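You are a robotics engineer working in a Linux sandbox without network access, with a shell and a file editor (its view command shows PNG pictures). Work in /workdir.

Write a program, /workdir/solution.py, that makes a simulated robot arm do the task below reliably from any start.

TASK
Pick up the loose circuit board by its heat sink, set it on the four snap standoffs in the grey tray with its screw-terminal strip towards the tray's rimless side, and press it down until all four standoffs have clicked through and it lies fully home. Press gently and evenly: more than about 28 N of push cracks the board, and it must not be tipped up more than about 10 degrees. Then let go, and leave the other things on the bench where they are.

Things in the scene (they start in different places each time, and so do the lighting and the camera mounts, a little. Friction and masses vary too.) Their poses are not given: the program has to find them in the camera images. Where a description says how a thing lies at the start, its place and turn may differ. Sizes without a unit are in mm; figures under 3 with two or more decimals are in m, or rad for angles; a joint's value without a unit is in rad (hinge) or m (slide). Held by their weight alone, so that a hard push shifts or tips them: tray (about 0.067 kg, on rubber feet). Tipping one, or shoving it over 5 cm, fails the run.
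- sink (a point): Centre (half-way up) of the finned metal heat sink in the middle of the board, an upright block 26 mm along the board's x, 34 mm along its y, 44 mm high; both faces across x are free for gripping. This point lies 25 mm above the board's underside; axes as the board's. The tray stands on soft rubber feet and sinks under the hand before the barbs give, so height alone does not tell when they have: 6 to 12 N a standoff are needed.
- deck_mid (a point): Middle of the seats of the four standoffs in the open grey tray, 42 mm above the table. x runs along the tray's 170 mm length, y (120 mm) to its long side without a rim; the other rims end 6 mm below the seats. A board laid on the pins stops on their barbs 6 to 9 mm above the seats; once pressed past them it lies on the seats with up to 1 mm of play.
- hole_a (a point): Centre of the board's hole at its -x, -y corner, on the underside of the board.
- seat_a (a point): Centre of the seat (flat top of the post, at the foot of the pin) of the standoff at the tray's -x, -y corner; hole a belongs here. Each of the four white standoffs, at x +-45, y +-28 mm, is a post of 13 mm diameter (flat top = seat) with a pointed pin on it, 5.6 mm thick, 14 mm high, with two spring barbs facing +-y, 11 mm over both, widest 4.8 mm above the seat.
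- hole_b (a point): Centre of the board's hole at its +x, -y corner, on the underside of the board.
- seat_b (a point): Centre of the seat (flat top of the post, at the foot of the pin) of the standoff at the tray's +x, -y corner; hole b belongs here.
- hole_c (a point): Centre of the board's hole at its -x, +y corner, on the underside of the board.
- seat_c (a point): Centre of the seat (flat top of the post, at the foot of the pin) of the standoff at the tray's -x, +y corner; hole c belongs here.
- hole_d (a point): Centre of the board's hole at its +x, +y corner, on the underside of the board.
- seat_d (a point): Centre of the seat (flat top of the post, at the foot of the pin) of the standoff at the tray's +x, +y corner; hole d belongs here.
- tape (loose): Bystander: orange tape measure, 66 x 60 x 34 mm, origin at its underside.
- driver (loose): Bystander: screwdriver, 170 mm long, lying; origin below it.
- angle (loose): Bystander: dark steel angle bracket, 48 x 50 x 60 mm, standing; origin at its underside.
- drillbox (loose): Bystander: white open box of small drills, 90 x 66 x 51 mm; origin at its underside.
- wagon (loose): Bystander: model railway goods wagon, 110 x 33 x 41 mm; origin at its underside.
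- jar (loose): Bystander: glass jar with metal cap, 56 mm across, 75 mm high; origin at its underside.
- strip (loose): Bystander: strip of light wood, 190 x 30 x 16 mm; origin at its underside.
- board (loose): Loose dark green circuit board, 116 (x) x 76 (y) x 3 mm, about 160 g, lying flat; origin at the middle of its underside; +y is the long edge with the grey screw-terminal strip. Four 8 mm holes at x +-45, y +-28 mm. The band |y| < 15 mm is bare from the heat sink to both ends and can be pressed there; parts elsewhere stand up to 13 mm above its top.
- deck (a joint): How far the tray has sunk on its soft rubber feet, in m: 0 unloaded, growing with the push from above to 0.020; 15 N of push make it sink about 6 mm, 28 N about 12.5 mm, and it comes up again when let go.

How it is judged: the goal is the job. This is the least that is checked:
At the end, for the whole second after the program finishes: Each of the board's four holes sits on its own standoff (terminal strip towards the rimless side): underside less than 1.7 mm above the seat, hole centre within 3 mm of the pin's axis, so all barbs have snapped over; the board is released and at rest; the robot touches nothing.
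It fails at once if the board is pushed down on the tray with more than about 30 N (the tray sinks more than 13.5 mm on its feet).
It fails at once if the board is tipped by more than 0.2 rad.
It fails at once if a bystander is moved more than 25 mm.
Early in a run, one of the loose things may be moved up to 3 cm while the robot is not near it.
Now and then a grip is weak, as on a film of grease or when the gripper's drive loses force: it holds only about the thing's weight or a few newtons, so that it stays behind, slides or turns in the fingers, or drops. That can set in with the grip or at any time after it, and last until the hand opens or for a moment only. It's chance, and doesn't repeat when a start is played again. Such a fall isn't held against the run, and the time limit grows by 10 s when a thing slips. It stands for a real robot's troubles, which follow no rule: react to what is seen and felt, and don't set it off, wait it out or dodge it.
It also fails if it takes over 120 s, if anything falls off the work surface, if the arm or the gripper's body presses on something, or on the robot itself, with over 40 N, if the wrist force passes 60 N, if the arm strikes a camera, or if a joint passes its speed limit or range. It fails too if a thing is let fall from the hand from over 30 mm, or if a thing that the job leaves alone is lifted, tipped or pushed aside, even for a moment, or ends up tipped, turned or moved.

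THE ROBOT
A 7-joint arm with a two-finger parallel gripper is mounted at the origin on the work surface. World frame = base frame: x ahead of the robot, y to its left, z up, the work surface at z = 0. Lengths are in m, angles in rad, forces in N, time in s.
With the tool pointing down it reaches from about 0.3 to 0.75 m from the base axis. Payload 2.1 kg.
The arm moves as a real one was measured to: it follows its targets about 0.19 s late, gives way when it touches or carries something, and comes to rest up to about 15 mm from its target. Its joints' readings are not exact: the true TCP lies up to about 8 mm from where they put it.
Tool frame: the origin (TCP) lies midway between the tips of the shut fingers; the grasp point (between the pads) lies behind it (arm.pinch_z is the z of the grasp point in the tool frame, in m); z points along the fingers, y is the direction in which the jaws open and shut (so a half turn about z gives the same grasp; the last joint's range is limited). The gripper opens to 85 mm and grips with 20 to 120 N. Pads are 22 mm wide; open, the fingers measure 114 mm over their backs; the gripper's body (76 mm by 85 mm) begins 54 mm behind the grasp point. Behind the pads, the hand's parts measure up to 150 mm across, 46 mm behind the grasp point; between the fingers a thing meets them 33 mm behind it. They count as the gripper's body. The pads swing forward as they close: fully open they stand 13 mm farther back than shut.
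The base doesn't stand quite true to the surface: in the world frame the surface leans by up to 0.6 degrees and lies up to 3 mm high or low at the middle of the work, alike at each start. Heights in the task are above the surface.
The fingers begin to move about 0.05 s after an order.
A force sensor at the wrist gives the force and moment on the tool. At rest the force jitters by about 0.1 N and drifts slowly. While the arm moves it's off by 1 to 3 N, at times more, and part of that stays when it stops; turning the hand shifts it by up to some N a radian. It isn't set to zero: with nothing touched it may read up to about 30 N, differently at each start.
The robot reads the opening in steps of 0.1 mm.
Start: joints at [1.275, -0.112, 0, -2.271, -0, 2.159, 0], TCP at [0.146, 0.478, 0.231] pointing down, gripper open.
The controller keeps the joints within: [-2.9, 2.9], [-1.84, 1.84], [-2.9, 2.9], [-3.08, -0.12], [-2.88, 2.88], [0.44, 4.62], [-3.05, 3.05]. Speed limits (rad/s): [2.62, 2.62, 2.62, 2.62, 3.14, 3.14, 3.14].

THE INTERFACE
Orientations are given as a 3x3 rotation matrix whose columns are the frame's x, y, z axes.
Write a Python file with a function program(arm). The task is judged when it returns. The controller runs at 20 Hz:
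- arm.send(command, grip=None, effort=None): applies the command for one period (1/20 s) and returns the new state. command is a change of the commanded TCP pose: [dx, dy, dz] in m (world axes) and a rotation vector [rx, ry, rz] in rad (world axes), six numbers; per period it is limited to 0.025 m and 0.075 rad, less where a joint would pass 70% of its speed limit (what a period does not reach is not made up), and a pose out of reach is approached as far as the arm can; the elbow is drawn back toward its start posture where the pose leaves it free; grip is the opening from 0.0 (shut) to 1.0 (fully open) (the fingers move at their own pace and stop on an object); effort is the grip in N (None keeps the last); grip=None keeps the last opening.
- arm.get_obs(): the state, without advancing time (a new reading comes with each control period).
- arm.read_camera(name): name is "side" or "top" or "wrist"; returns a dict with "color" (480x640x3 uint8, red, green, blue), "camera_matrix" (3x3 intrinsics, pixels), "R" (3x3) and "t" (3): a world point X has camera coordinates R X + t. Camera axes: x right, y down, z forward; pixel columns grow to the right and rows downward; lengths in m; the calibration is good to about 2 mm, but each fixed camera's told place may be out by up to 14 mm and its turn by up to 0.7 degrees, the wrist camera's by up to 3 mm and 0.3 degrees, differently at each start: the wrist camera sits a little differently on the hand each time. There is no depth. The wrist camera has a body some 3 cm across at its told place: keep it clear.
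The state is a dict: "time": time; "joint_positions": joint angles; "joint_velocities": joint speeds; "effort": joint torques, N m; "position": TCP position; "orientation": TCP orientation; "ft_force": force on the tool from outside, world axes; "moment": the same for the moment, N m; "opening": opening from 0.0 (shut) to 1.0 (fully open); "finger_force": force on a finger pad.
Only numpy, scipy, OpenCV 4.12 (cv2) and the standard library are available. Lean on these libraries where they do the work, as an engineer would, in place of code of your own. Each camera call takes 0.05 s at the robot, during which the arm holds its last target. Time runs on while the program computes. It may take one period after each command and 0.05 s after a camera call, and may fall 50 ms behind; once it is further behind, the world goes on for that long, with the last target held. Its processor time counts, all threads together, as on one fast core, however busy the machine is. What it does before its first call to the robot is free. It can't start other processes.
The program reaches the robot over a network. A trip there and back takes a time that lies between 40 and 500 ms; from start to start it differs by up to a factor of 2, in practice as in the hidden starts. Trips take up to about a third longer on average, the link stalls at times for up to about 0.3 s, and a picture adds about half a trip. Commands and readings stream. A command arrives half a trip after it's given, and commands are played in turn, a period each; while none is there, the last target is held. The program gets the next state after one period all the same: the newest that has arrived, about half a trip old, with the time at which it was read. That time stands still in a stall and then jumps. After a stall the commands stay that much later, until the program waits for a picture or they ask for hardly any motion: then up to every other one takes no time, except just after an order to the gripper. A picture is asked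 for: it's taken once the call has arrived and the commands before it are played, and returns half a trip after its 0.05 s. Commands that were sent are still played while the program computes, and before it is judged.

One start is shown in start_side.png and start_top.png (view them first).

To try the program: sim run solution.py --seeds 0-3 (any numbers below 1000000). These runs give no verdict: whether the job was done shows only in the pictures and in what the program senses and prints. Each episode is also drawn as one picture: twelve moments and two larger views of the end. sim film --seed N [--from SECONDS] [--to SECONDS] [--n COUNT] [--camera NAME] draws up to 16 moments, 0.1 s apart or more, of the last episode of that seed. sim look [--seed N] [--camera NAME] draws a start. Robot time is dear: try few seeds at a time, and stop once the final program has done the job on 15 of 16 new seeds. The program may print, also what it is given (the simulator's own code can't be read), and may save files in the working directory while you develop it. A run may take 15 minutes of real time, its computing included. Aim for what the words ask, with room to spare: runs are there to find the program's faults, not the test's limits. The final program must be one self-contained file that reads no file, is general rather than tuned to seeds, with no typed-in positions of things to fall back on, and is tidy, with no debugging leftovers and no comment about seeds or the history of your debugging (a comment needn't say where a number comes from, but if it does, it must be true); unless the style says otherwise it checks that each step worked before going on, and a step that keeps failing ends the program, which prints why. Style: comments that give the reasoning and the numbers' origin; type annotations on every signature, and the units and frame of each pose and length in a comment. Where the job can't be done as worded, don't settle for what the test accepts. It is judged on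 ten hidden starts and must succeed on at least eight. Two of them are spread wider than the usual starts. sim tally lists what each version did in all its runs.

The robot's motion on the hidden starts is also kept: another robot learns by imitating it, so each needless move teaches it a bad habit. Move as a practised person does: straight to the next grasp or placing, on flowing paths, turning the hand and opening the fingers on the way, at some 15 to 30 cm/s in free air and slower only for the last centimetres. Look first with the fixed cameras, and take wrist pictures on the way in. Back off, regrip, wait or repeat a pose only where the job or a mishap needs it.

View /workdir/start_side.png

View /workdir/start_top.png

```bash
cd /workdir; ls -la; sim --help; sim run --help; sim look --help; sim film --help; nproc; python3 -c "import cv2, scipy, numpy; print(cv2.__version__, scipy.__version__, numpy.__version__)"
```

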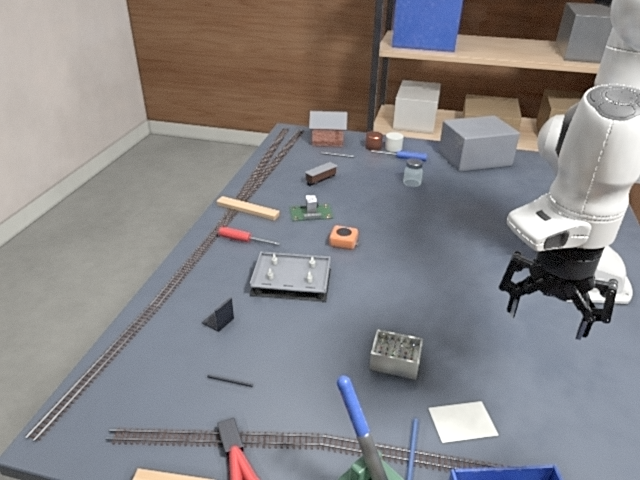

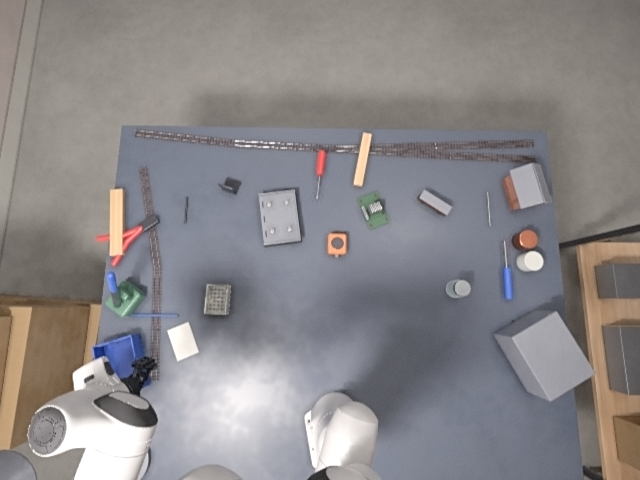

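```text
total 792
drwxr-xr-x  3 agent agent   4096 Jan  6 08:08 .
drwxr-xr-x 23 root  root    4096 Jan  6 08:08 ..
drwxr-xr-x  2 agent agent   4096 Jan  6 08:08 pics
-rw-r--r--  1 agent agent 432589 Jan  1  1970 start_side.png
-rw-r--r--  1 agent agent 362357 Jan  1  1970 start_top.png
usage: sim [-h] {run,look,film,tally} ...

positional arguments:
  {run,look,film,tally}

options:
  -h, --help            show this help message and exit
usage: sim run [-h] [--seeds SEEDS] [--film] program

positional arguments:
  program

options:
  -h, --help     show this help message and exit
  --seeds SEEDS
  --film
usage: sim look [-h] [--seed SEED] [--camera CAMERA]

options:
  -h, --help       show this help message and exit
  --seed SEED
  --camera CAMERA
usage: sim film [-h] [--seed SEED] [--from START] [--to STOP] [--n N]
                [--camera CAMERA]

options:
  -h, --help       show this help message and exit
  --seed SEED
  --from START
  --to STOP
  --n N
  --camera CAMERA
4
4.12.0 1.16.1 2.3.5
```

```bash
cd /workdir; for s in 0 1 2 3 4 5 6 7; do sim look --seed $s --camera top; done; sim look --seed 0 --camera wrist; sim look --seed 0; ls pics; sim tally
```

```text
picture: /workdir/pics/look_1.png
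picture: /workdir/pics/look_2.png
picture: /workdir/pics/look_3.png
picture: /workdir/pics/look_4.png
picture: /workdir/pics/look_5.png
picture: /workdir/pics/look_6.png
picture: /workdir/pics/look_7.png
picture: /workdir/pics/look_8.png
picture: /workdir/pics/look_9.png
picture: /workdir/pics/look_10.png
look_1.png
look_10.png
look_2.png
look_3.png
look_4.png
look_5.png
look_6.png
look_7.png
look_8.png
look_9.png
no runs yet
```

```bash
cd /workdir; python3 -c "
import cv2,numpy as np
ims=[cv2.imread(f'pics/look_{i}.png') for i in range(1,11)]
print([i.shape for i in ims])
cv2.imwrite('m.png',np.vstack([np.hstack(ims[i:i+3]) for i in (0,3,6)]))
"
```

View /workdir/m.png

```text
[(480, 640, 3), (480, 640, 3), (480, 640, 3), (480, 640, 3), (480, 640, 3), (480, 640, 3), (480, 640, 3), (480, 640, 3), (480, 640, 3), (480, 640, 3)]
```

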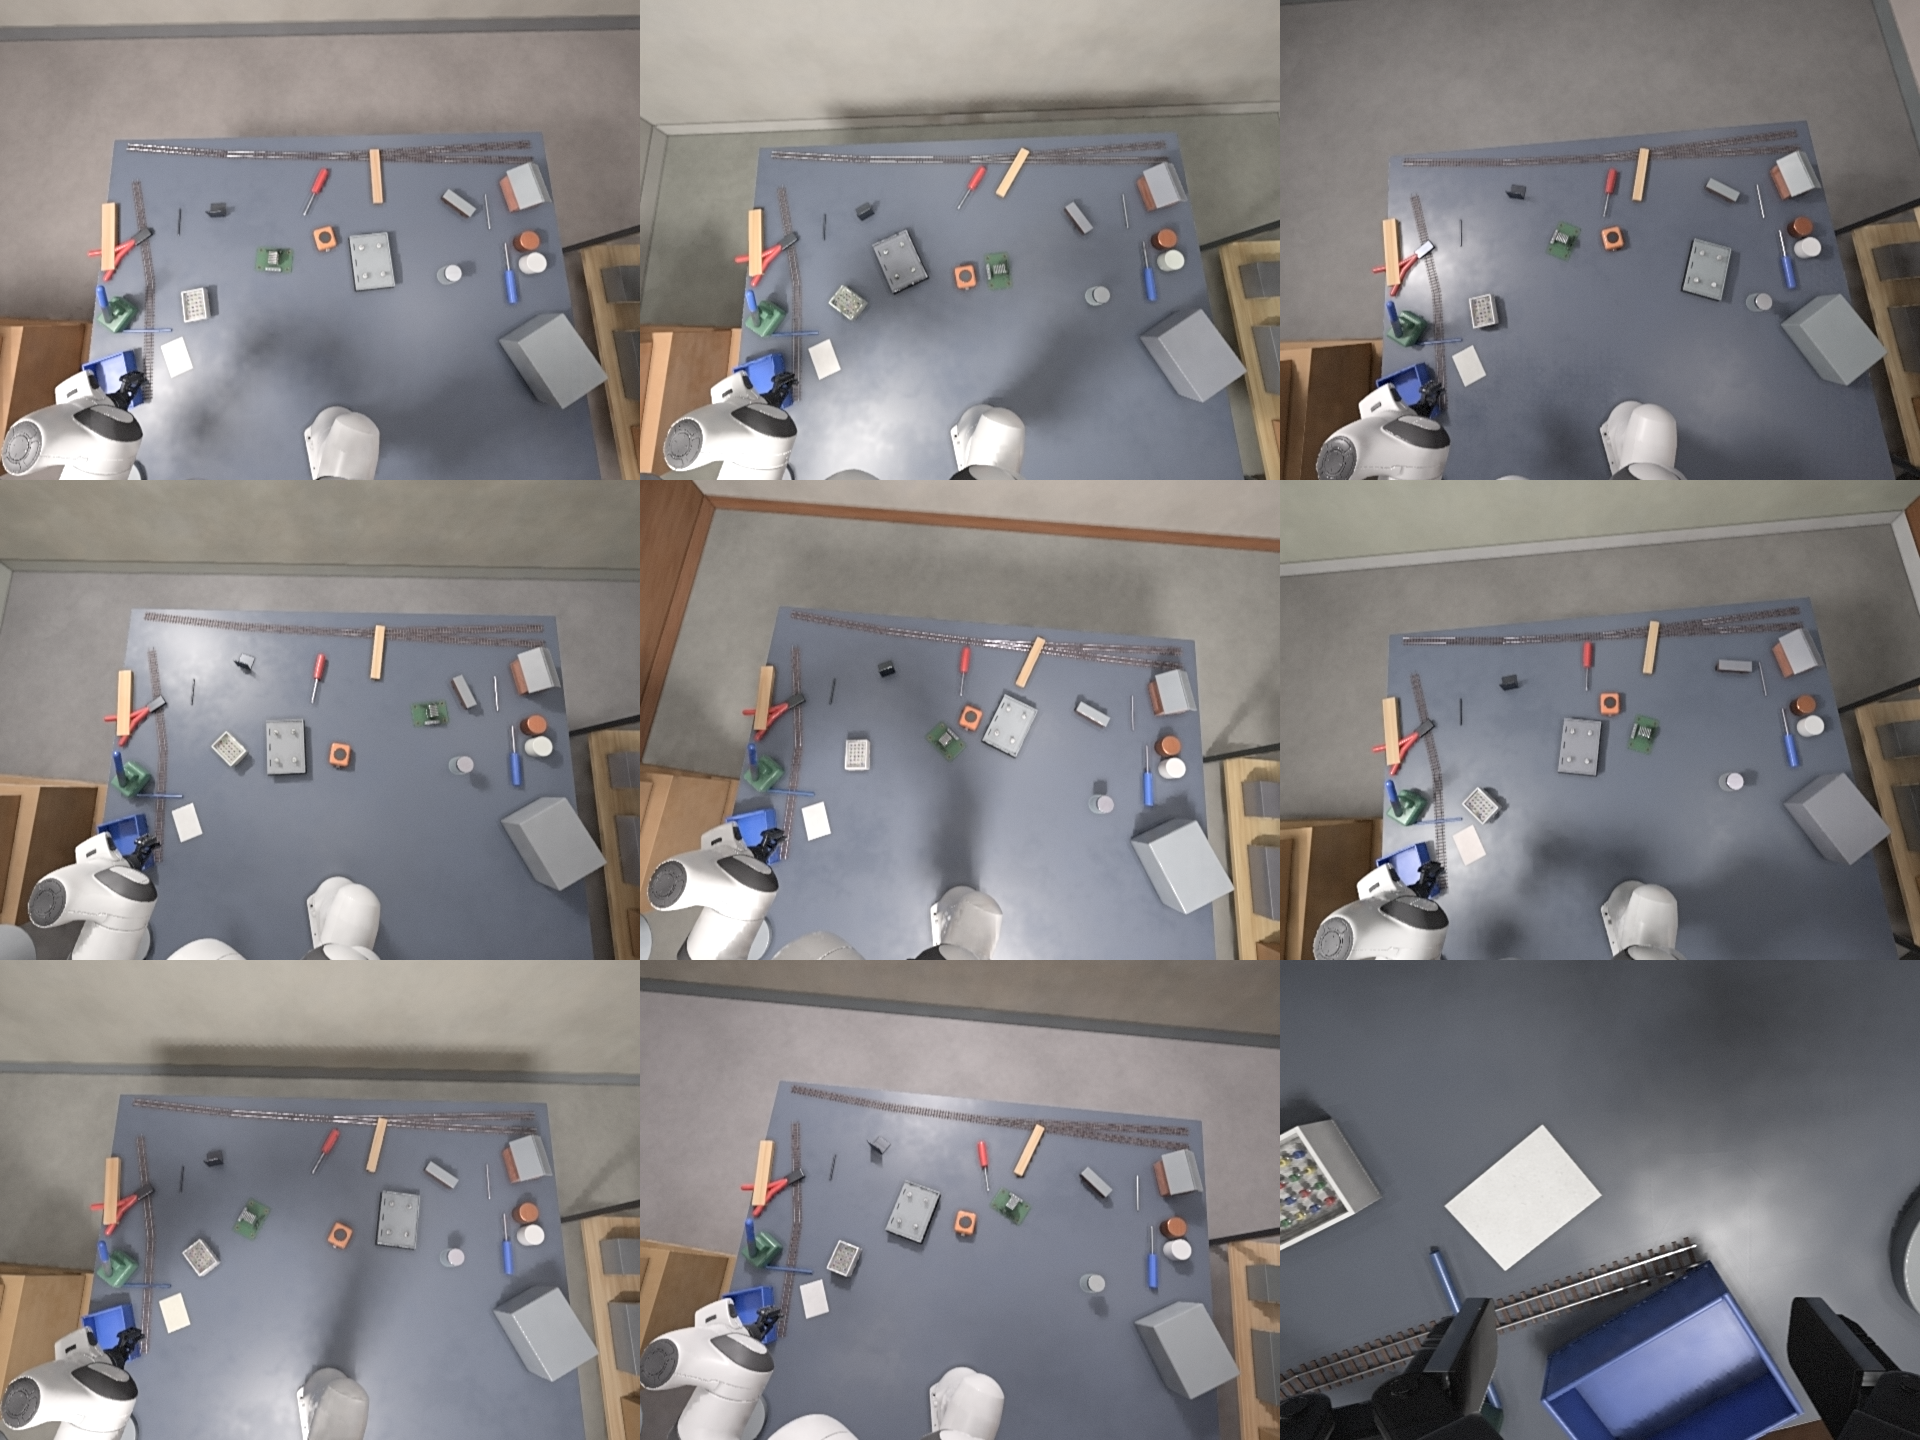

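```bash
cd /workdir; mkdir -p dev data; cat > dev/p0.py <<'E'
import numpy as np, pickle, time
def program(arm):
    np.set_printoptions(precision=4,suppress=True)
    o=arm.get_obs(); print(o, arm.pinch_z, [a for a in dir(arm) if not a.startswith('_')])
    d={}
    for n in ('top','side','wrist'):
        c=arm.read_camera(n); d[n]=c
        print(n,c.keys(),c['camera_matrix'],c['R'],-c['R'].T@c['t'],arm.get_obs()['time'])
    c=d['wrist'];R=o['orientation']
    print(R.T@c['R'].T, R.T@(-c['R'].T@c['t']-o['position']))
    d['obs']=o
    pickle.dump(d,open('/workdir/data/p0_%d.pkl'%(int(abs(d['top']['t'][0])*1e6)),'wb'))
E
sim run dev/p0.py --seeds 0; ls data
```

```text
seed 0: ran (2.76 s)
  peaks (forces smoothed over 0.04 s; joint_speed as a share of its limit): {'wrist_N': 0.05, 'joint_speed': 0.0}
  printed:
    {'time': 0.0, 'joint_positions': array([ 1.275 , -0.1121,  0.    , -2.2731, -0.    ,  2.1589,  0.    ]), 'joint_velocities': array([-0.0008, -0.0004, -0.0008, -0.    ,  0.0004,  0.0016,  0.    ]), 'effort': array([  0.1382, -26.8609,   0.0702,  23.1333,   0.6653,   2.4551,
             0.0541]), 'position': array([0.1455, 0.4773, 0.2305]), 'orientation': array([[ 0.2915,  0.9566, -0.0006],
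           [ 0.9566, -0.2915, -0.002 ],
           [-0.002 ,  0.    , -1.    ]]), 'ft_force': array([ 3.0414,  5.5729, -9.3173]), 'moment': array([ 0.1453, -0.1863, -0.0657]), 'finger_force': 0.0, 'opening': 0.9993208430913348} -0.0187 ['Unreachable', 'get_obs', 'pinch_z', 'read_camera', 'send']
    top dict_keys(['color', 'camera_matrix', 'R', 't']) [[366.0348   0.     320.5035]
     [  0.     366.0348 236.0381]
     [  0.       0.       1.    ]] [[-0.03   -0.9996  0.0013]
     [-0.9738  0.0289 -0.2257]
     [ 0.2256 -0.008  -0.9742]] [0.3251 0.0437 1.1727] 0.325
    side dict_keys(['color', 'camera_matrix', 'R', 't']) [[521.8885   0.     316.8201]
     [  0.     521.8885 235.0807]
     [  0.       0.       1.    ]] [[-0.9686 -0.2481  0.0178]
     [-0.1479  0.5171 -0.8431]
     [ 0.2    -0.8192 -0.5375]] [0.3186 1.1064 0.7448] 0.8333
    wrist dict_keys(['color', 'camera_matrix', 'R', 't']) [[495.9241   0.     329.925 ]
     [  0.     495.9241 245.424 ]
     [  0.       0.       1.    ]] [[-0.9566  0.2913  0.0013]
     [ 0.2795  0.9165  0.2863]
     [ 0.0822  0.2742 -0.9581]] [0.1315 0.4034 0.3738] 1.2833
    [[-0.0002  0.9576  0.2882]
     [-1.      0.0002 -0.0013]
     [-0.0013 -0.2882  0.9576]] [-0.0751  0.0082 -0.1432]
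1 run
p0_51939.pkl
```

```bash
cd /workdir; cat > dev/ortho.py <<'E'
import pickle,cv2,numpy as np,glob
d=pickle.load(open(glob.glob('data/p0_*')[0],'rb'))
def ortho(c,z,res=0.001):
    A=np.array([[0,-res,0.85],[-res,0,0.5],[0,0,1]])
    H=c['camera_matrix']@np.c_[c['R'][:,:2],c['R'][:,2]*z+c['t']]@A
    return cv2.warpPerspective(c['color'],H,(1000,550),flags=cv2.WARP_INVERSE_MAP|cv2.INTER_CUBIC)
cv2.imwrite('m.png',np.vstack([ortho(d['top'],0.02),ortho(d['side'],0.02)])[...,::-1])
E
python3 dev/ortho.py
```

View /workdir/m.png

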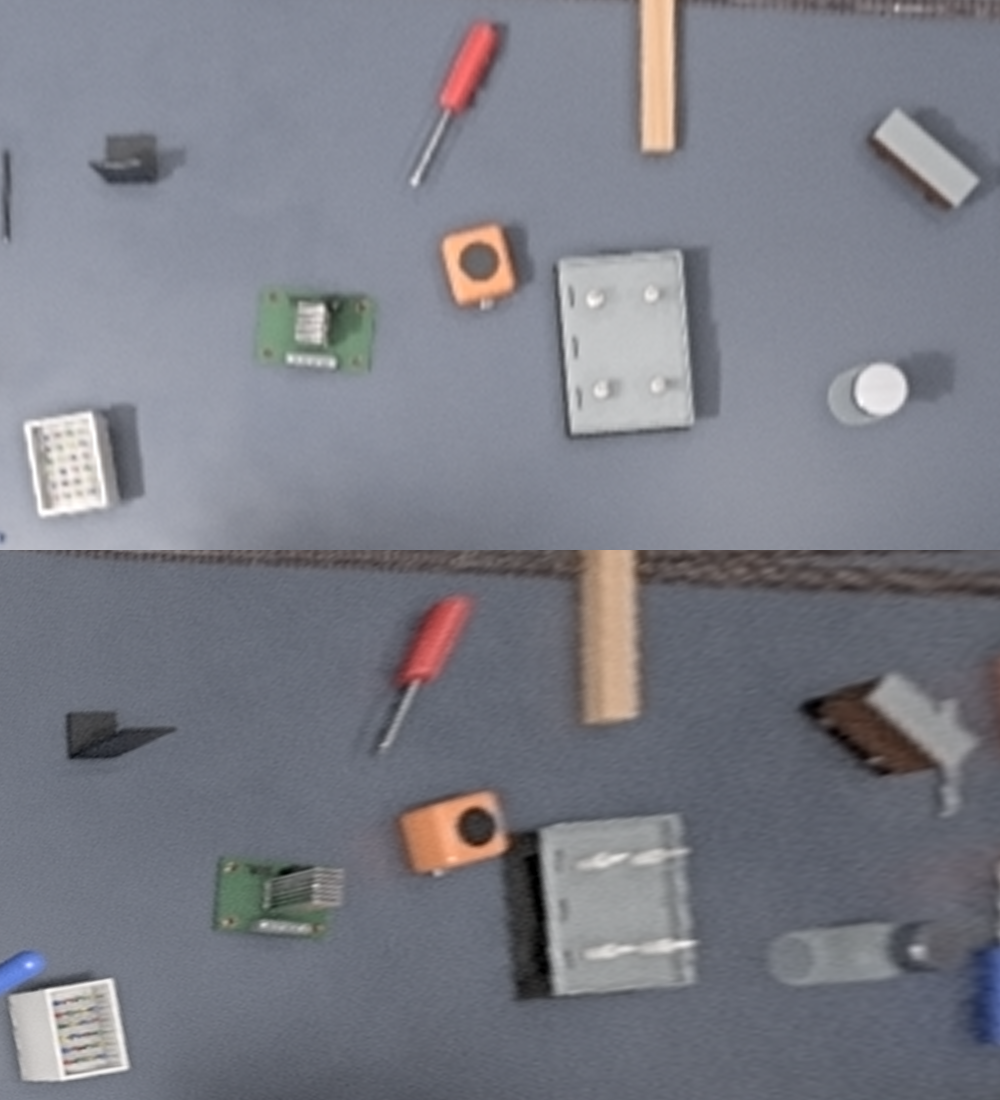

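```bash
cd /workdir; cat > dev/common.txt <<'E'
import numpy as np, pickle, cv2
from scipy.spatial.transform import Rotation as Rot
def down(y):
    c,s=np.cos(y),np.sin(y); return np.array([[c,s,0],[s,-c,0],[0,0,-1.]])
class A:
    def __init__(s,arm):
        s.arm=arm;o=arm.get_obs();s.p=o['position'].copy();s.R=o['orientation'].copy();s.log=[];s.pics=[];s.o=o
    def step(s,p,R,grip=None,effort=None):
        s.o=s.arm.send(np.r_[p-s.p,Rot.from_matrix(R@s.R.T).as_rotvec()],grip,effort);s.p=np.array(p);s.R=R
        s.log.append(dict(s.o,cp=s.p.copy(),cR=R.copy()))
    def go(s,p,R,T,grip=None,effort=None):
        p0,R0=s.p.copy(),s.R.copy();rv=Rot.from_matrix(R@R0.T).as_rotvec();n=int(T*20)
        for i in range(1,n+1):
            u=i/n;u=u*u*(3-2*u);s.step(p0+u*(np.array(p)-p0),Rot.from_rotvec(rv*u).as_matrix()@R0,grip,effort)
    def wait(s,T,grip=None,effort=None):
        for i in range(int(T*20)): s.step(s.p,s.R,grip,effort)
    def pic(s,n='wrist'):
        c=s.arm.read_camera(n);c['obs']=s.arm.get_obs();c['name']=n;s.pics.append(c)
        print(len(s.pics)-1,c['obs']['time'],s.p,c['obs']['position']-s.p,Rot.from_matrix(c['obs']['orientation']@s.R.T).as_rotvec(),c['obs']['ft_force'],c['obs']['opening'])
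    def save(s,f): pickle.dump(dict(log=s.log,pics=s.pics),open('/workdir/data/'+f,'wb'))
np.set_printoptions(precision=4,suppress=True,linewidth=200)
E
cat dev/common.txt > dev/p1.py; cat >> dev/p1.py <<'E'
def program(arm):
    a=A(arm)
    a.go([.52,.185,.17],down(-.06),2.5); a.pic(); a.wait(1); a.pic()
    a.go([.52,.185,.09],down(-.06),.8); a.pic(); a.wait(.6); a.pic()
    a.go([.52,.0,.17],down(-1.5),2); a.wait(.6);a.pic()
    a.go([.51,-.125,.17],down(-1.5),1); a.wait(.6);a.pic()
    a.go([.51,-.125,.10],down(-1.5),1); a.wait(.6);a.pic()
    a.go([.51,-.125,.17],down(0),1.6); a.wait(.6);a.pic()
    a.go([.51,-.125,.17],down(1.64),1.6,0.); a.wait(.6);a.pic();a.pic('side')
    a.save('p1.pkl')
E
sim run dev/p1.py --seeds 0
cat > dev/mont.py <<'E'
import pickle,sys,cv2,numpy as np
d=pickle.load(open(sys.argv[1],'rb'))['pics']
if len(sys.argv)>2: d=[d[int(i)] for i in sys.argv[2].split(',')]
ims=[c['color'] for c in d]
w=3 if len(ims)>4 else 2
while len(ims)%w: ims.append(ims[0]*0)
cv2.imwrite('m.png',np.vstack([np.hstack(ims[i:i+w]) for i in range(0,len(ims),w)])[...,::-1])
E
python3 dev/mont.py data/p1.pkl 0,1,3,4,5,6,7,8,9
```

View /workdir/m.png

```text
seed 0: ran (21.63 s)
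  peaks (forces smoothed over 0.04 s; joint_speed as a share of its limit): {'wrist_N': 0.92, 'joint_speed': 0.46}
  printed:
    0 2.875 [0.52  0.185 0.17 ] [-0.0056 -0.0066 -0.0012] [-0.0167  0.003   0.0202] [ 4.4654  3.8647 -9.6515] 0.9993208430913348
    1 4.375 [0.52  0.185 0.17 ] [-0.0055 -0.003  -0.0017] [-0.0086  0.0058  0.0129] [ 4.0161  4.4589 -9.7568] 0.9993208430913348
    2 5.725 [0.52  0.185 0.09 ] [-0.003  -0.0037  0.0004] [-0.0236  0.0107  0.0103] [ 4.8586  3.8677 -9.5176] 0.9993208430913348
    3 6.8333 [0.52  0.185 0.09 ] [-0.0029 -0.0029 -0.0019] [-0.017   0.0123  0.0088] [ 3.9165  4.5495 -9.552 ] 0.9993208430913348
    4 9.9333 [0.52 0.   0.17] [ 0.0049  0.0027 -0.0062] [ 0.0066 -0.0034  0.0065] [ 2.7173  2.4312 -9.3302] 0.9993208430913348
    5 12.05 [ 0.51  -0.125  0.17 ] [ 0.0004  0.0032 -0.0063] [ 0.0004 -0.0033 -0.0136] [ 3.1009  2.7238 -9.8128] 0.9993208430913348
    6 14.225 [ 0.51  -0.125  0.1  ] [-0.0042  0.0021 -0.0011] [-0.0043  0.0216 -0.0101] [ 2.838   2.9546 -9.3677] 0.9993208430913348
    7 16.9333 [ 0.51  -0.125  0.17 ] [ 0.0027  0.0037 -0.0066] [ 0.0067 -0.012  -0.0169] [ 4.3117  4.4748 -9.6948] 0.9993208430913348
    8 19.7083 [ 0.51  -0.125  0.17 ] [ 0.0015  0.0035 -0.007 ] [ 0.0085 -0.0081 -0.0228] [ 2.4173  5.9584 -9.4193] 0.0
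    9 20.175 [ 0.51  -0.125  0.17 ] [ 0.0015  0.0035 -0.007 ] [ 0.0085 -0.0081 -0.0227] [ 2.5879  5.9554 -9.4331] 0.0
seed 0 drawn, picture: /workdir/pics/film_2_0.png
1 run
```

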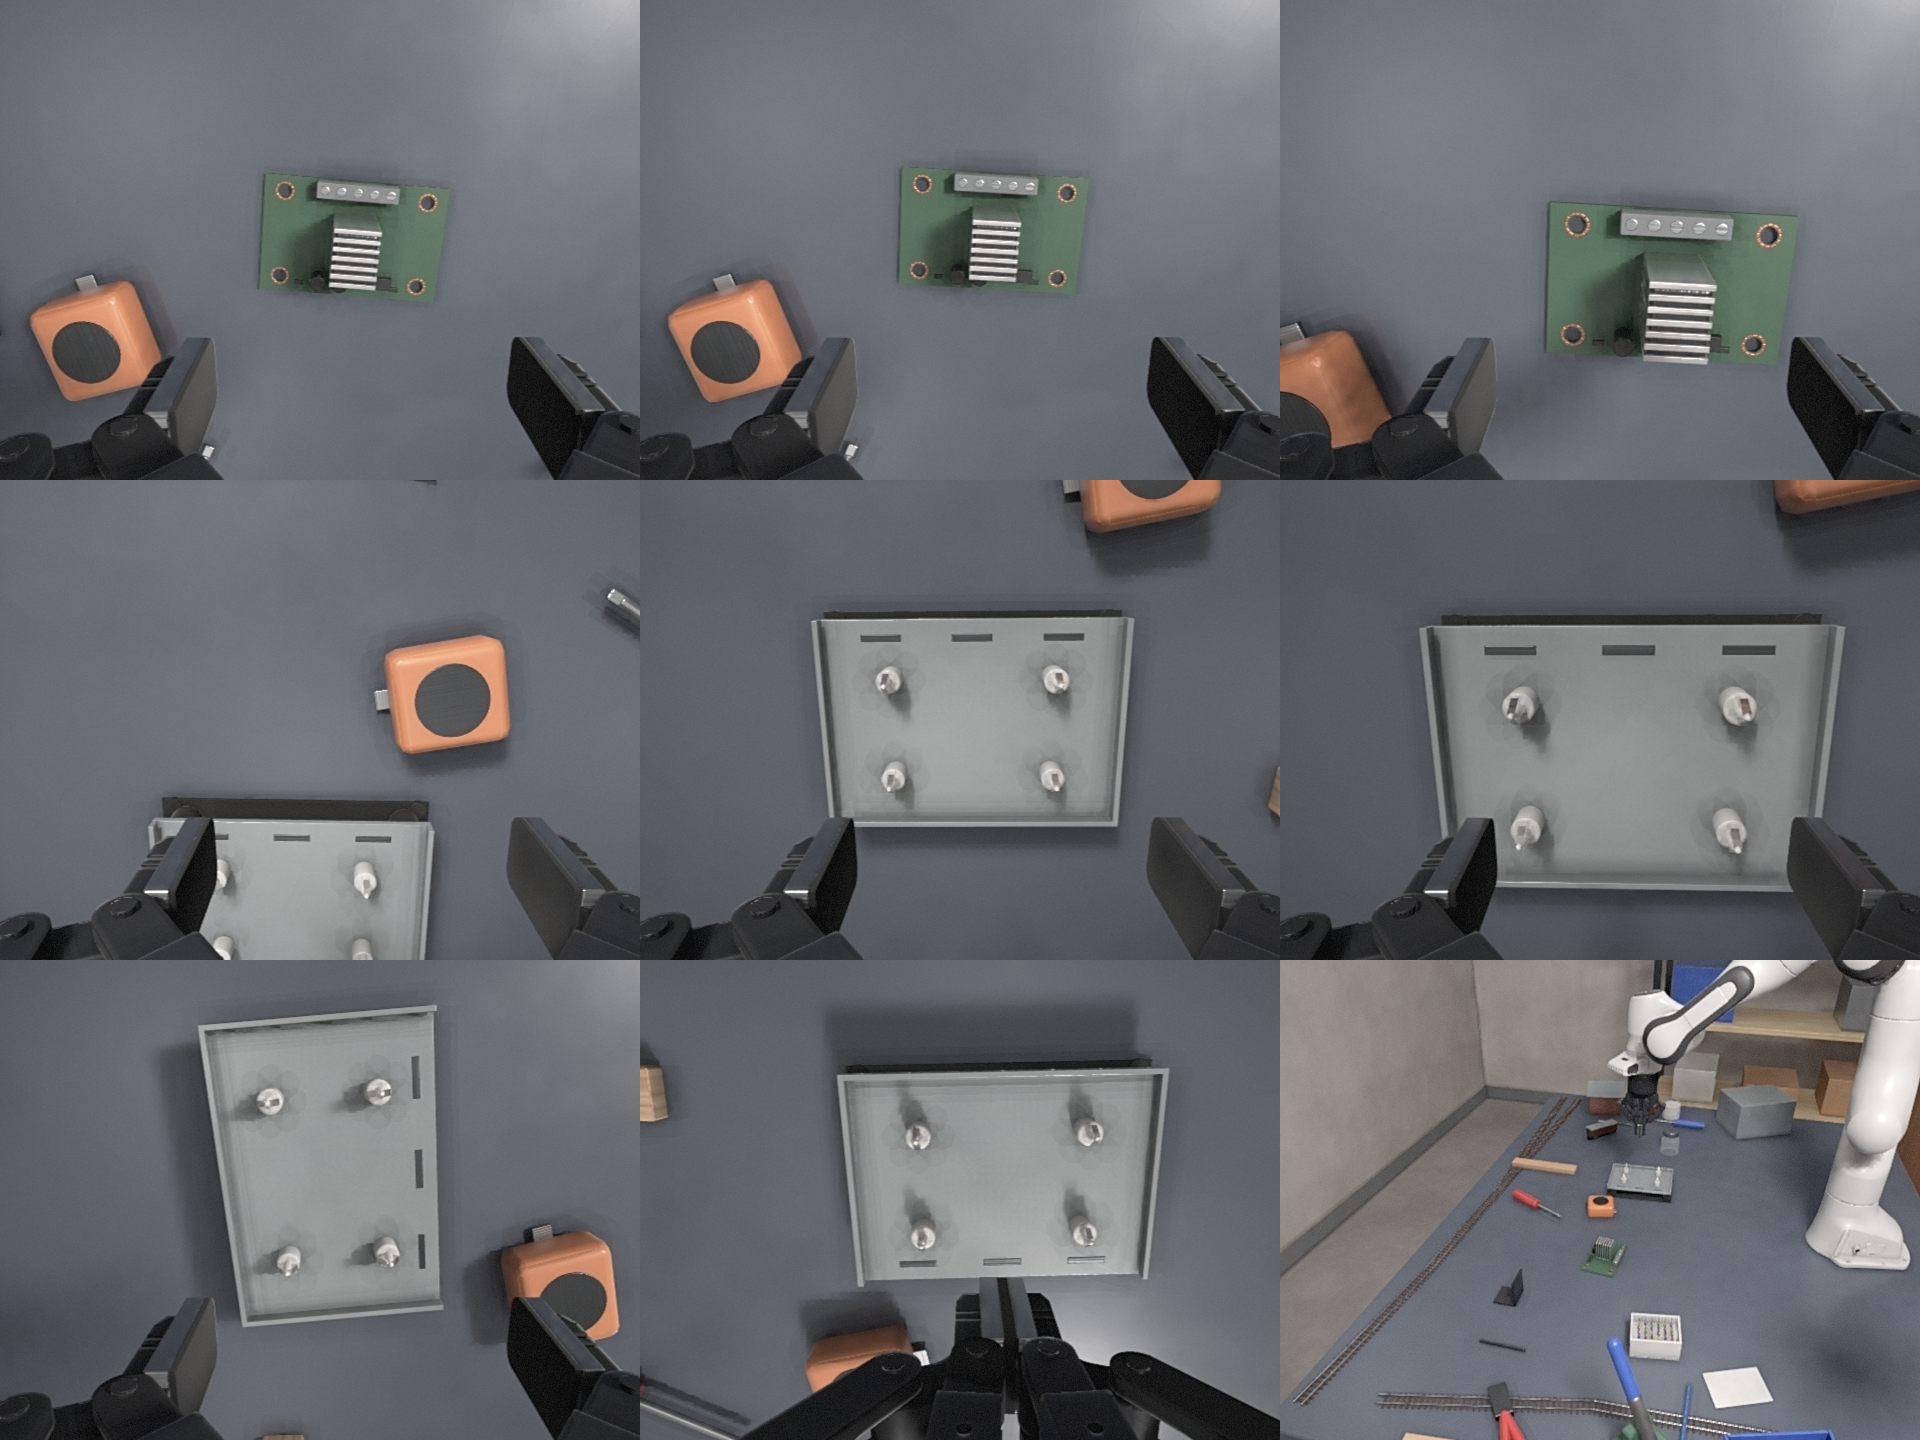

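```bash
cd /workdir; python3 -c "import matplotlib; print(matplotlib.__version__)"; python3 -c "
import pickle,cv2,numpy as np
d=pickle.load(open('data/p1.pkl','rb'))
P=d['pics']
a=cv2.resize(P[6]['color'][120:430,120:580],None,fx=3,fy=3,interpolation=cv2.INTER_CUBIC)
b=cv2.resize(P[3]['color'][180:380,160:620],None,fx=3,fy=3,interpolation=cv2.INTER_CUBIC)
cv2.imwrite('m.png',np.vstack([a,b])[...,::-1])
np.set_printoptions(precision=1,suppress=True,linewidth=200)
from scipy.spatial.transform import Rotation as Rot
for l in d['log'][30:190:2]: print(round(l['time'],2),l['cp']*1e3,(l['position']-l['cp'])*1e3,Rot.from_matrix(l['orientation']@l['cR'].T).as_rotvec()*1e3,l['ft_force'])
"
```

View /workdir/m.png

```text
1.36 [398.9 279.6 189.6] [-118.6   95.4   16.6] [ -9.4  22.  440. ] [  3.3   7.7 -10.5]
1.52 [419.6 263.4 186.2] [-103.9   81.2   15.8] [ -4.7  20.2 383.7] [ 3.1  6.1 -9.2]
1.61 [439.1 248.1 183.1] [-106.1   80.9   17.6] [ -0.9  18.8 387.2] [ 3.7  6.6 -8.7]
1.72 [457.2 234.  180.1] [-102.1   74.7   17.8] [  4.   16.1 366. ] [ 4.5  6.6 -9.5]
1.79 [473.6 221.2 177.5] [-103.8   73.3   17.6] [  5.7  14.4 366.2] [  2.8   5.3 -10.2]
1.88 [488.  210.  175.2] [-101.9   69.2   16.6] [  5.4  12.7 354.4] [ 4.4  4.5 -9.5]
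1.98 [500.  200.6 173.2] [-94.2  61.3  15.1] [  2.4  10.1 325. ] [ 4.   3.9 -9.5]
2.1 [509.5 193.2 171.7] [-79.3  48.5  13. ] [ -4.6   6.5 274.5] [ 3.8  4.6 -8.7]
2.17 [516.1 188.  170.6] [-73.7  43.7  12.2] [ -8.4   5.2 255.7] [  3.6   4.6 -10. ]
2.32 [519.6 185.3 170.1] [-52.9  27.3   8.7] [-11.3   5.1 180.8] [ 3.8  5.4 -8.2]
2.89 [520. 185. 170.] [-5.4 -6.6 -1.2] [-16.8   3.   19.5] [ 4.4  3.8 -9.4]
3.02 [520. 185. 170.] [-5.  -5.9 -1.2] [-16.9   2.6  17.1] [ 4.2  4.2 -9.4]
3.14 [520. 185. 170.] [-5.1 -5.1 -1.1] [-16.7   2.3  16.7] [ 4.5  4.2 -9.7]
3.22 [520. 185. 170.] [-5.2 -4.9 -1.1] [-16.6   2.3  16.5] [ 4.4  4.2 -9.6]
3.34 [520. 185. 170.] [-5.2 -4.9 -1.1] [-16.6   2.3  16.4] [ 4.4  4.1 -9.6]
3.42 [520. 185. 170.] [-5.3 -4.6 -1.1] [-16.1   2.5  16.3] [ 4.1  4.2 -9.5]
3.49 [520. 185. 170.] [-5.3 -4.4 -1.2] [-15.6   2.8  16.1] [ 3.9  4.5 -9.4]
3.64 [520. 185. 170.] [-5.4 -4.1 -1.3] [-14.4   3.4  15.5] [ 3.9  4.3 -9.8]
3.7 [520. 185. 170.] [-5.4 -4.1 -1.3] [-14.    3.5  15.3] [ 3.9  4.4 -9.6]
3.82 [520. 185. 170.] [-5.4 -4.  -1.4] [-13.1   3.9  14.8] [ 4.2  4.3 -9.6]
4.42 [520.  185.  169.1] [-5.5 -3.  -0.8] [-8.4  5.9 12.8] [ 4.   4.4 -9.8]
4.53 [520.  185.  162.6] [-5.4 -3.   5.7] [-8.2  6.  12.6] [ 4.1  4.4 -9.7]
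4.6 [520.  185.  151.4] [-5.4 -3.  16.8] [-8.2  6.  12.6] [ 4.1  4.4 -9.7]
4.78 [520.  185.  137.5] [-5.5 -3.  30.8] [-8.1  6.  12.6] [ 4.   4.2 -9.6]
4.87 [520.  185.  122.5] [-5.5 -2.9 45.7] [-8.1  6.  12.7] [ 4.   4.2 -9.6]
4.92 [520.  185.  108.6] [-5.6 -2.8 59.6] [-8.   6.3 12.7] [ 4.1  4.4 -9.4]
5.08 [520.  185.   97.4] [-5.  -2.7 66.7] [-9.2  7.3 12.8] [ 4.   3.7 -9. ]
5.17 [520.  185.   90.9] [-3.5 -2.7 64.7] [-11.1   5.1  12.9] [ 3.8  3.1 -9.1]
5.79 [520. 185.  90.] [-3.  -3.9 -1.3] [-23.8  11.1  10.1] [ 4.2  4.2 -9.8]
5.88 [520. 185.  90.] [-2.9 -4.  -1.5] [-23.7  11.    9.8] [ 4.3  4.4 -9.1]
5.99 [520. 185.  90.] [-2.6 -4.  -1.5] [-23.4  10.3   9.6] [ 4.2  4.5 -9.6]
6.08 [520. 185.  90.] [-2.6 -4.  -1.4] [-23.3  10.2   9.6] [ 4.2  4.6 -9.7]
6.14 [520. 185.  90.] [-2.6 -4.  -1.4] [-23.3  10.1   9.7] [ 4.1  4.5 -9.6]
6.31 [520. 185.  90.] [-2.7 -3.6 -1.5] [-22.3  10.5   9.9] [ 4.1  4.4 -9.7]
6.88 [520.  184.7  90.1] [-2.9 -2.6 -2.1] [-16.8  12.4  11.4] [ 4.   4.6 -9.5]
6.99 [520.  182.   91.3] [-2.9  0.1 -3.2] [-16.5  12.6  31.8] [ 4.   4.6 -9.5]
7.08 [520.  177.1  93.4] [-2.9  5.1 -5.4] [-16.2  13.   70.6] [ 4.   4.6 -9.6]
7.15 [520.  170.   96.5] [-3.  12.2 -8.4] [-15.9  13.4 125.7] [ 3.9  4.6 -9.5]
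7.29 [520.  161.1 100.3] [ -3.   21.1 -12.2] [-15.4  14.  194.7] [ 3.9  4.8 -9.6]
7.39 [520.  150.7 104.8] [ -2.8  31.  -16.8] [-14.6  14.7 271.9] [ 4.   4.8 -9.1]
7.48 [520.  139.1 109.9] [ -2.2  41.  -21.8] [-14.   15.3 346.2] [ 4.2  4.8 -9.5]
7.59 [520.  126.5 115.3] [ -0.8  49.8 -26.9] [-13.3  15.3 407.3] [  4.1   4.7 -10.1]
7.7 [520.  113.2 121.1] [  1.8  57.5 -30.9] [-12.1  12.6 455.5] [  4.1   5.  -10.4]
7.79 [520.   99.4 127. ] [  4.   64.5 -34.1] [-11.2   9.  502.4] [ 4.2  5.  -9.3]
7.86 [520.   85.6 133. ] [  5.4  72.  -37.5] [-11.1   6.  560. ] [ 5.   4.5 -8.6]
7.93 [520.   71.8 138.9] [  6.8  77.6 -40. ] [-11.4   2.1 604.2] [ 3.9  5.9 -8.8]
8.07 [520.   58.5 144.7] [  8.4  73.3 -38.5] [-11.7  -3.6 575.7] [ 4.1  5.  -9.9]
8.19 [520.   45.9 150.1] [  8.5  70.2 -37.1] [-11.   -4.1 555.3] [ 3.7  4.5 -9.3]
8.29 [520.   34.3 155.2] [  8.4  68.1 -35.8] [ -9.6  -4.1 540. ] [ 4.8  3.3 -9.9]
8.38 [520.   23.9 159.7] [  8.2  65.9 -34.5] [ -7.9  -4.  522.4] [ 3.2  3.  -8.5]
8.47 [520.   15.  163.5] [  8.   63.5 -33.1] [ -6.   -3.9 502. ] [ 2.9  2.8 -9.7]
8.57 [520.    7.9 166.6] [  7.7  57.4 -30.1] [ -3.5  -4.  452. ] [  4.4   2.5 -10.4]
8.63 [520.    3.  168.7] [  7.6  53.9 -28.4] [ -1.8  -4.  423.1] [  3.8   1.5 -10.3]
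8.73 [520.    0.3 169.9] [  7.3  44.6 -24.1] [  0.8  -4.  347.2] [ 4.5  3.2 -8.8]
8.9 [520.   0. 170.] [  6.7  27.3 -16.4] [  3.3  -4.  209.2] [ 3.3  1.8 -9.7]
8.98 [520.   0. 170.] [  6.3  19.8 -13.2] [  3.9  -3.9 150.5] [ 2.8  2.4 -8.6]
9.09 [520.   0. 170.] [ 5.8 12.  -9.9] [ 4.5 -3.9 88.4] [ 2.5  2.1 -8.9]
9.19 [520.   0. 170.] [ 5.3  6.6 -7.7] [ 5.  -4.  47.2] [ 3.2  1.6 -9.3]
9.29 [520.   0. 170.] [ 5.1  3.2 -6.4] [ 5.4 -4.1 23.3] [ 3.4  2.4 -9.6]
9.38 [520.   0. 170.] [ 5.   1.8 -6. ] [ 5.6 -4.1 13.4] [ 3.1  2.7 -9.5]
10.01 [519.9  -0.9 170. ] [ 4.9  3.5 -6.2] [ 6.6 -3.4  6.3] [ 2.7  2.3 -9.4]
10.12 [519.4  -7.6 170. ] [ 5.5 10.1 -6.2] [ 6.6 -3.4  6.2] [ 2.9  2.4 -9.3]
10.19 [518.4 -19.5 170. ] [ 6.4 22.1 -6.2] [ 6.7 -3.4  6.2] [ 2.9  2.6 -9.2]
10.29 [517.2 -35.2 170. ] [ 7.7 37.8 -6.2] [ 6.7 -3.4  6.3] [ 2.8  2.3 -9.4]
10.36 [515.7 -53.2 170. ] [ 9.1 55.7 -6.2] [ 6.6 -3.4  6.3] [ 2.8  2.4 -9.3]
10.51 [514.3 -71.8 170. ] [10.6 71.2 -6.2] [ 5.3 -3.4  2. ] [ 2.9  3.3 -9.2]
10.58 [512.8 -89.8 170. ] [12.  83.8 -6.2] [ 3.4 -3.3 -4.9] [ 2.9  3.5 -8.9]
10.69 [ 511.6 -105.5  170. ] [12.9 87.1 -6.3] [  1.5  -3.2 -11. ] [ 3.9  3.2 -8.6]
10.8 [ 510.6 -117.4  170. ] [13.  82.4 -6.3] [  1.1  -3.2 -13.6] [ 2.2  2.1 -9.2]
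10.9 [ 510.1 -124.1  170. ] [12.  70.7 -6.3] [  0.7  -3.2 -14.8] [ 3.9  2.4 -9.9]
11.02 [ 510. -125.  170.] [ 9.2 48.7 -6.2] [ -0.   -3.3 -15.9] [ 3.4  2.1 -8.9]
11.12 [ 510. -125.  170.] [ 6.2 30.6 -6.2] [ -0.5  -3.3 -16.5] [ 2.2  1.5 -9.8]
11.18 [ 510. -125.  170.] [ 4.3 20.4 -6.2] [ -0.8  -3.3 -16.6] [  2.2   2.6 -10.3]
11.28 [ 510. -125.  170.] [ 1.8  9.1 -6.1] [ -1.   -3.3 -16.8] [ 2.3  1.9 -9.4]
11.4 [ 510. -125.  170.] [ 0.4  2.8 -6.1] [ -1.   -3.3 -16.6] [ 2.8  2.1 -9.6]
11.5 [ 510. -125.  170.] [ 0.1  1.6 -6.1] [ -1.   -3.3 -16.2] [ 2.8  2.7 -9.9]
12.12 [ 510.  -125.   169.5] [ 0.4  3.1 -5.8] [  0.5  -3.3 -13.8] [ 3.3  2.7 -9.6]
12.22 [ 510.  -125.   165.7] [ 0.4  3.1 -2.1] [  0.5  -3.3 -13.9] [ 3.1  2.8 -9.7]
12.31 [ 510.  -125.   159.1] [0.4 3.1 4.6] [  0.6  -3.3 -13.8] [ 3.1  2.8 -9.6]
12.4 [ 510.  -125.   150.3] [ 0.4  3.2 13.4] [  0.6  -3.3 -13.7] [ 2.9  2.9 -9.5]
Traceback (most recent call last):
  File "<string>", line 1, in <module>
    import matplotlib; print(matplotlib.__version__)
    ^^^^^^^^^^^^^^^^^
ModuleNotFoundError: No module named 'matplotlib'
```

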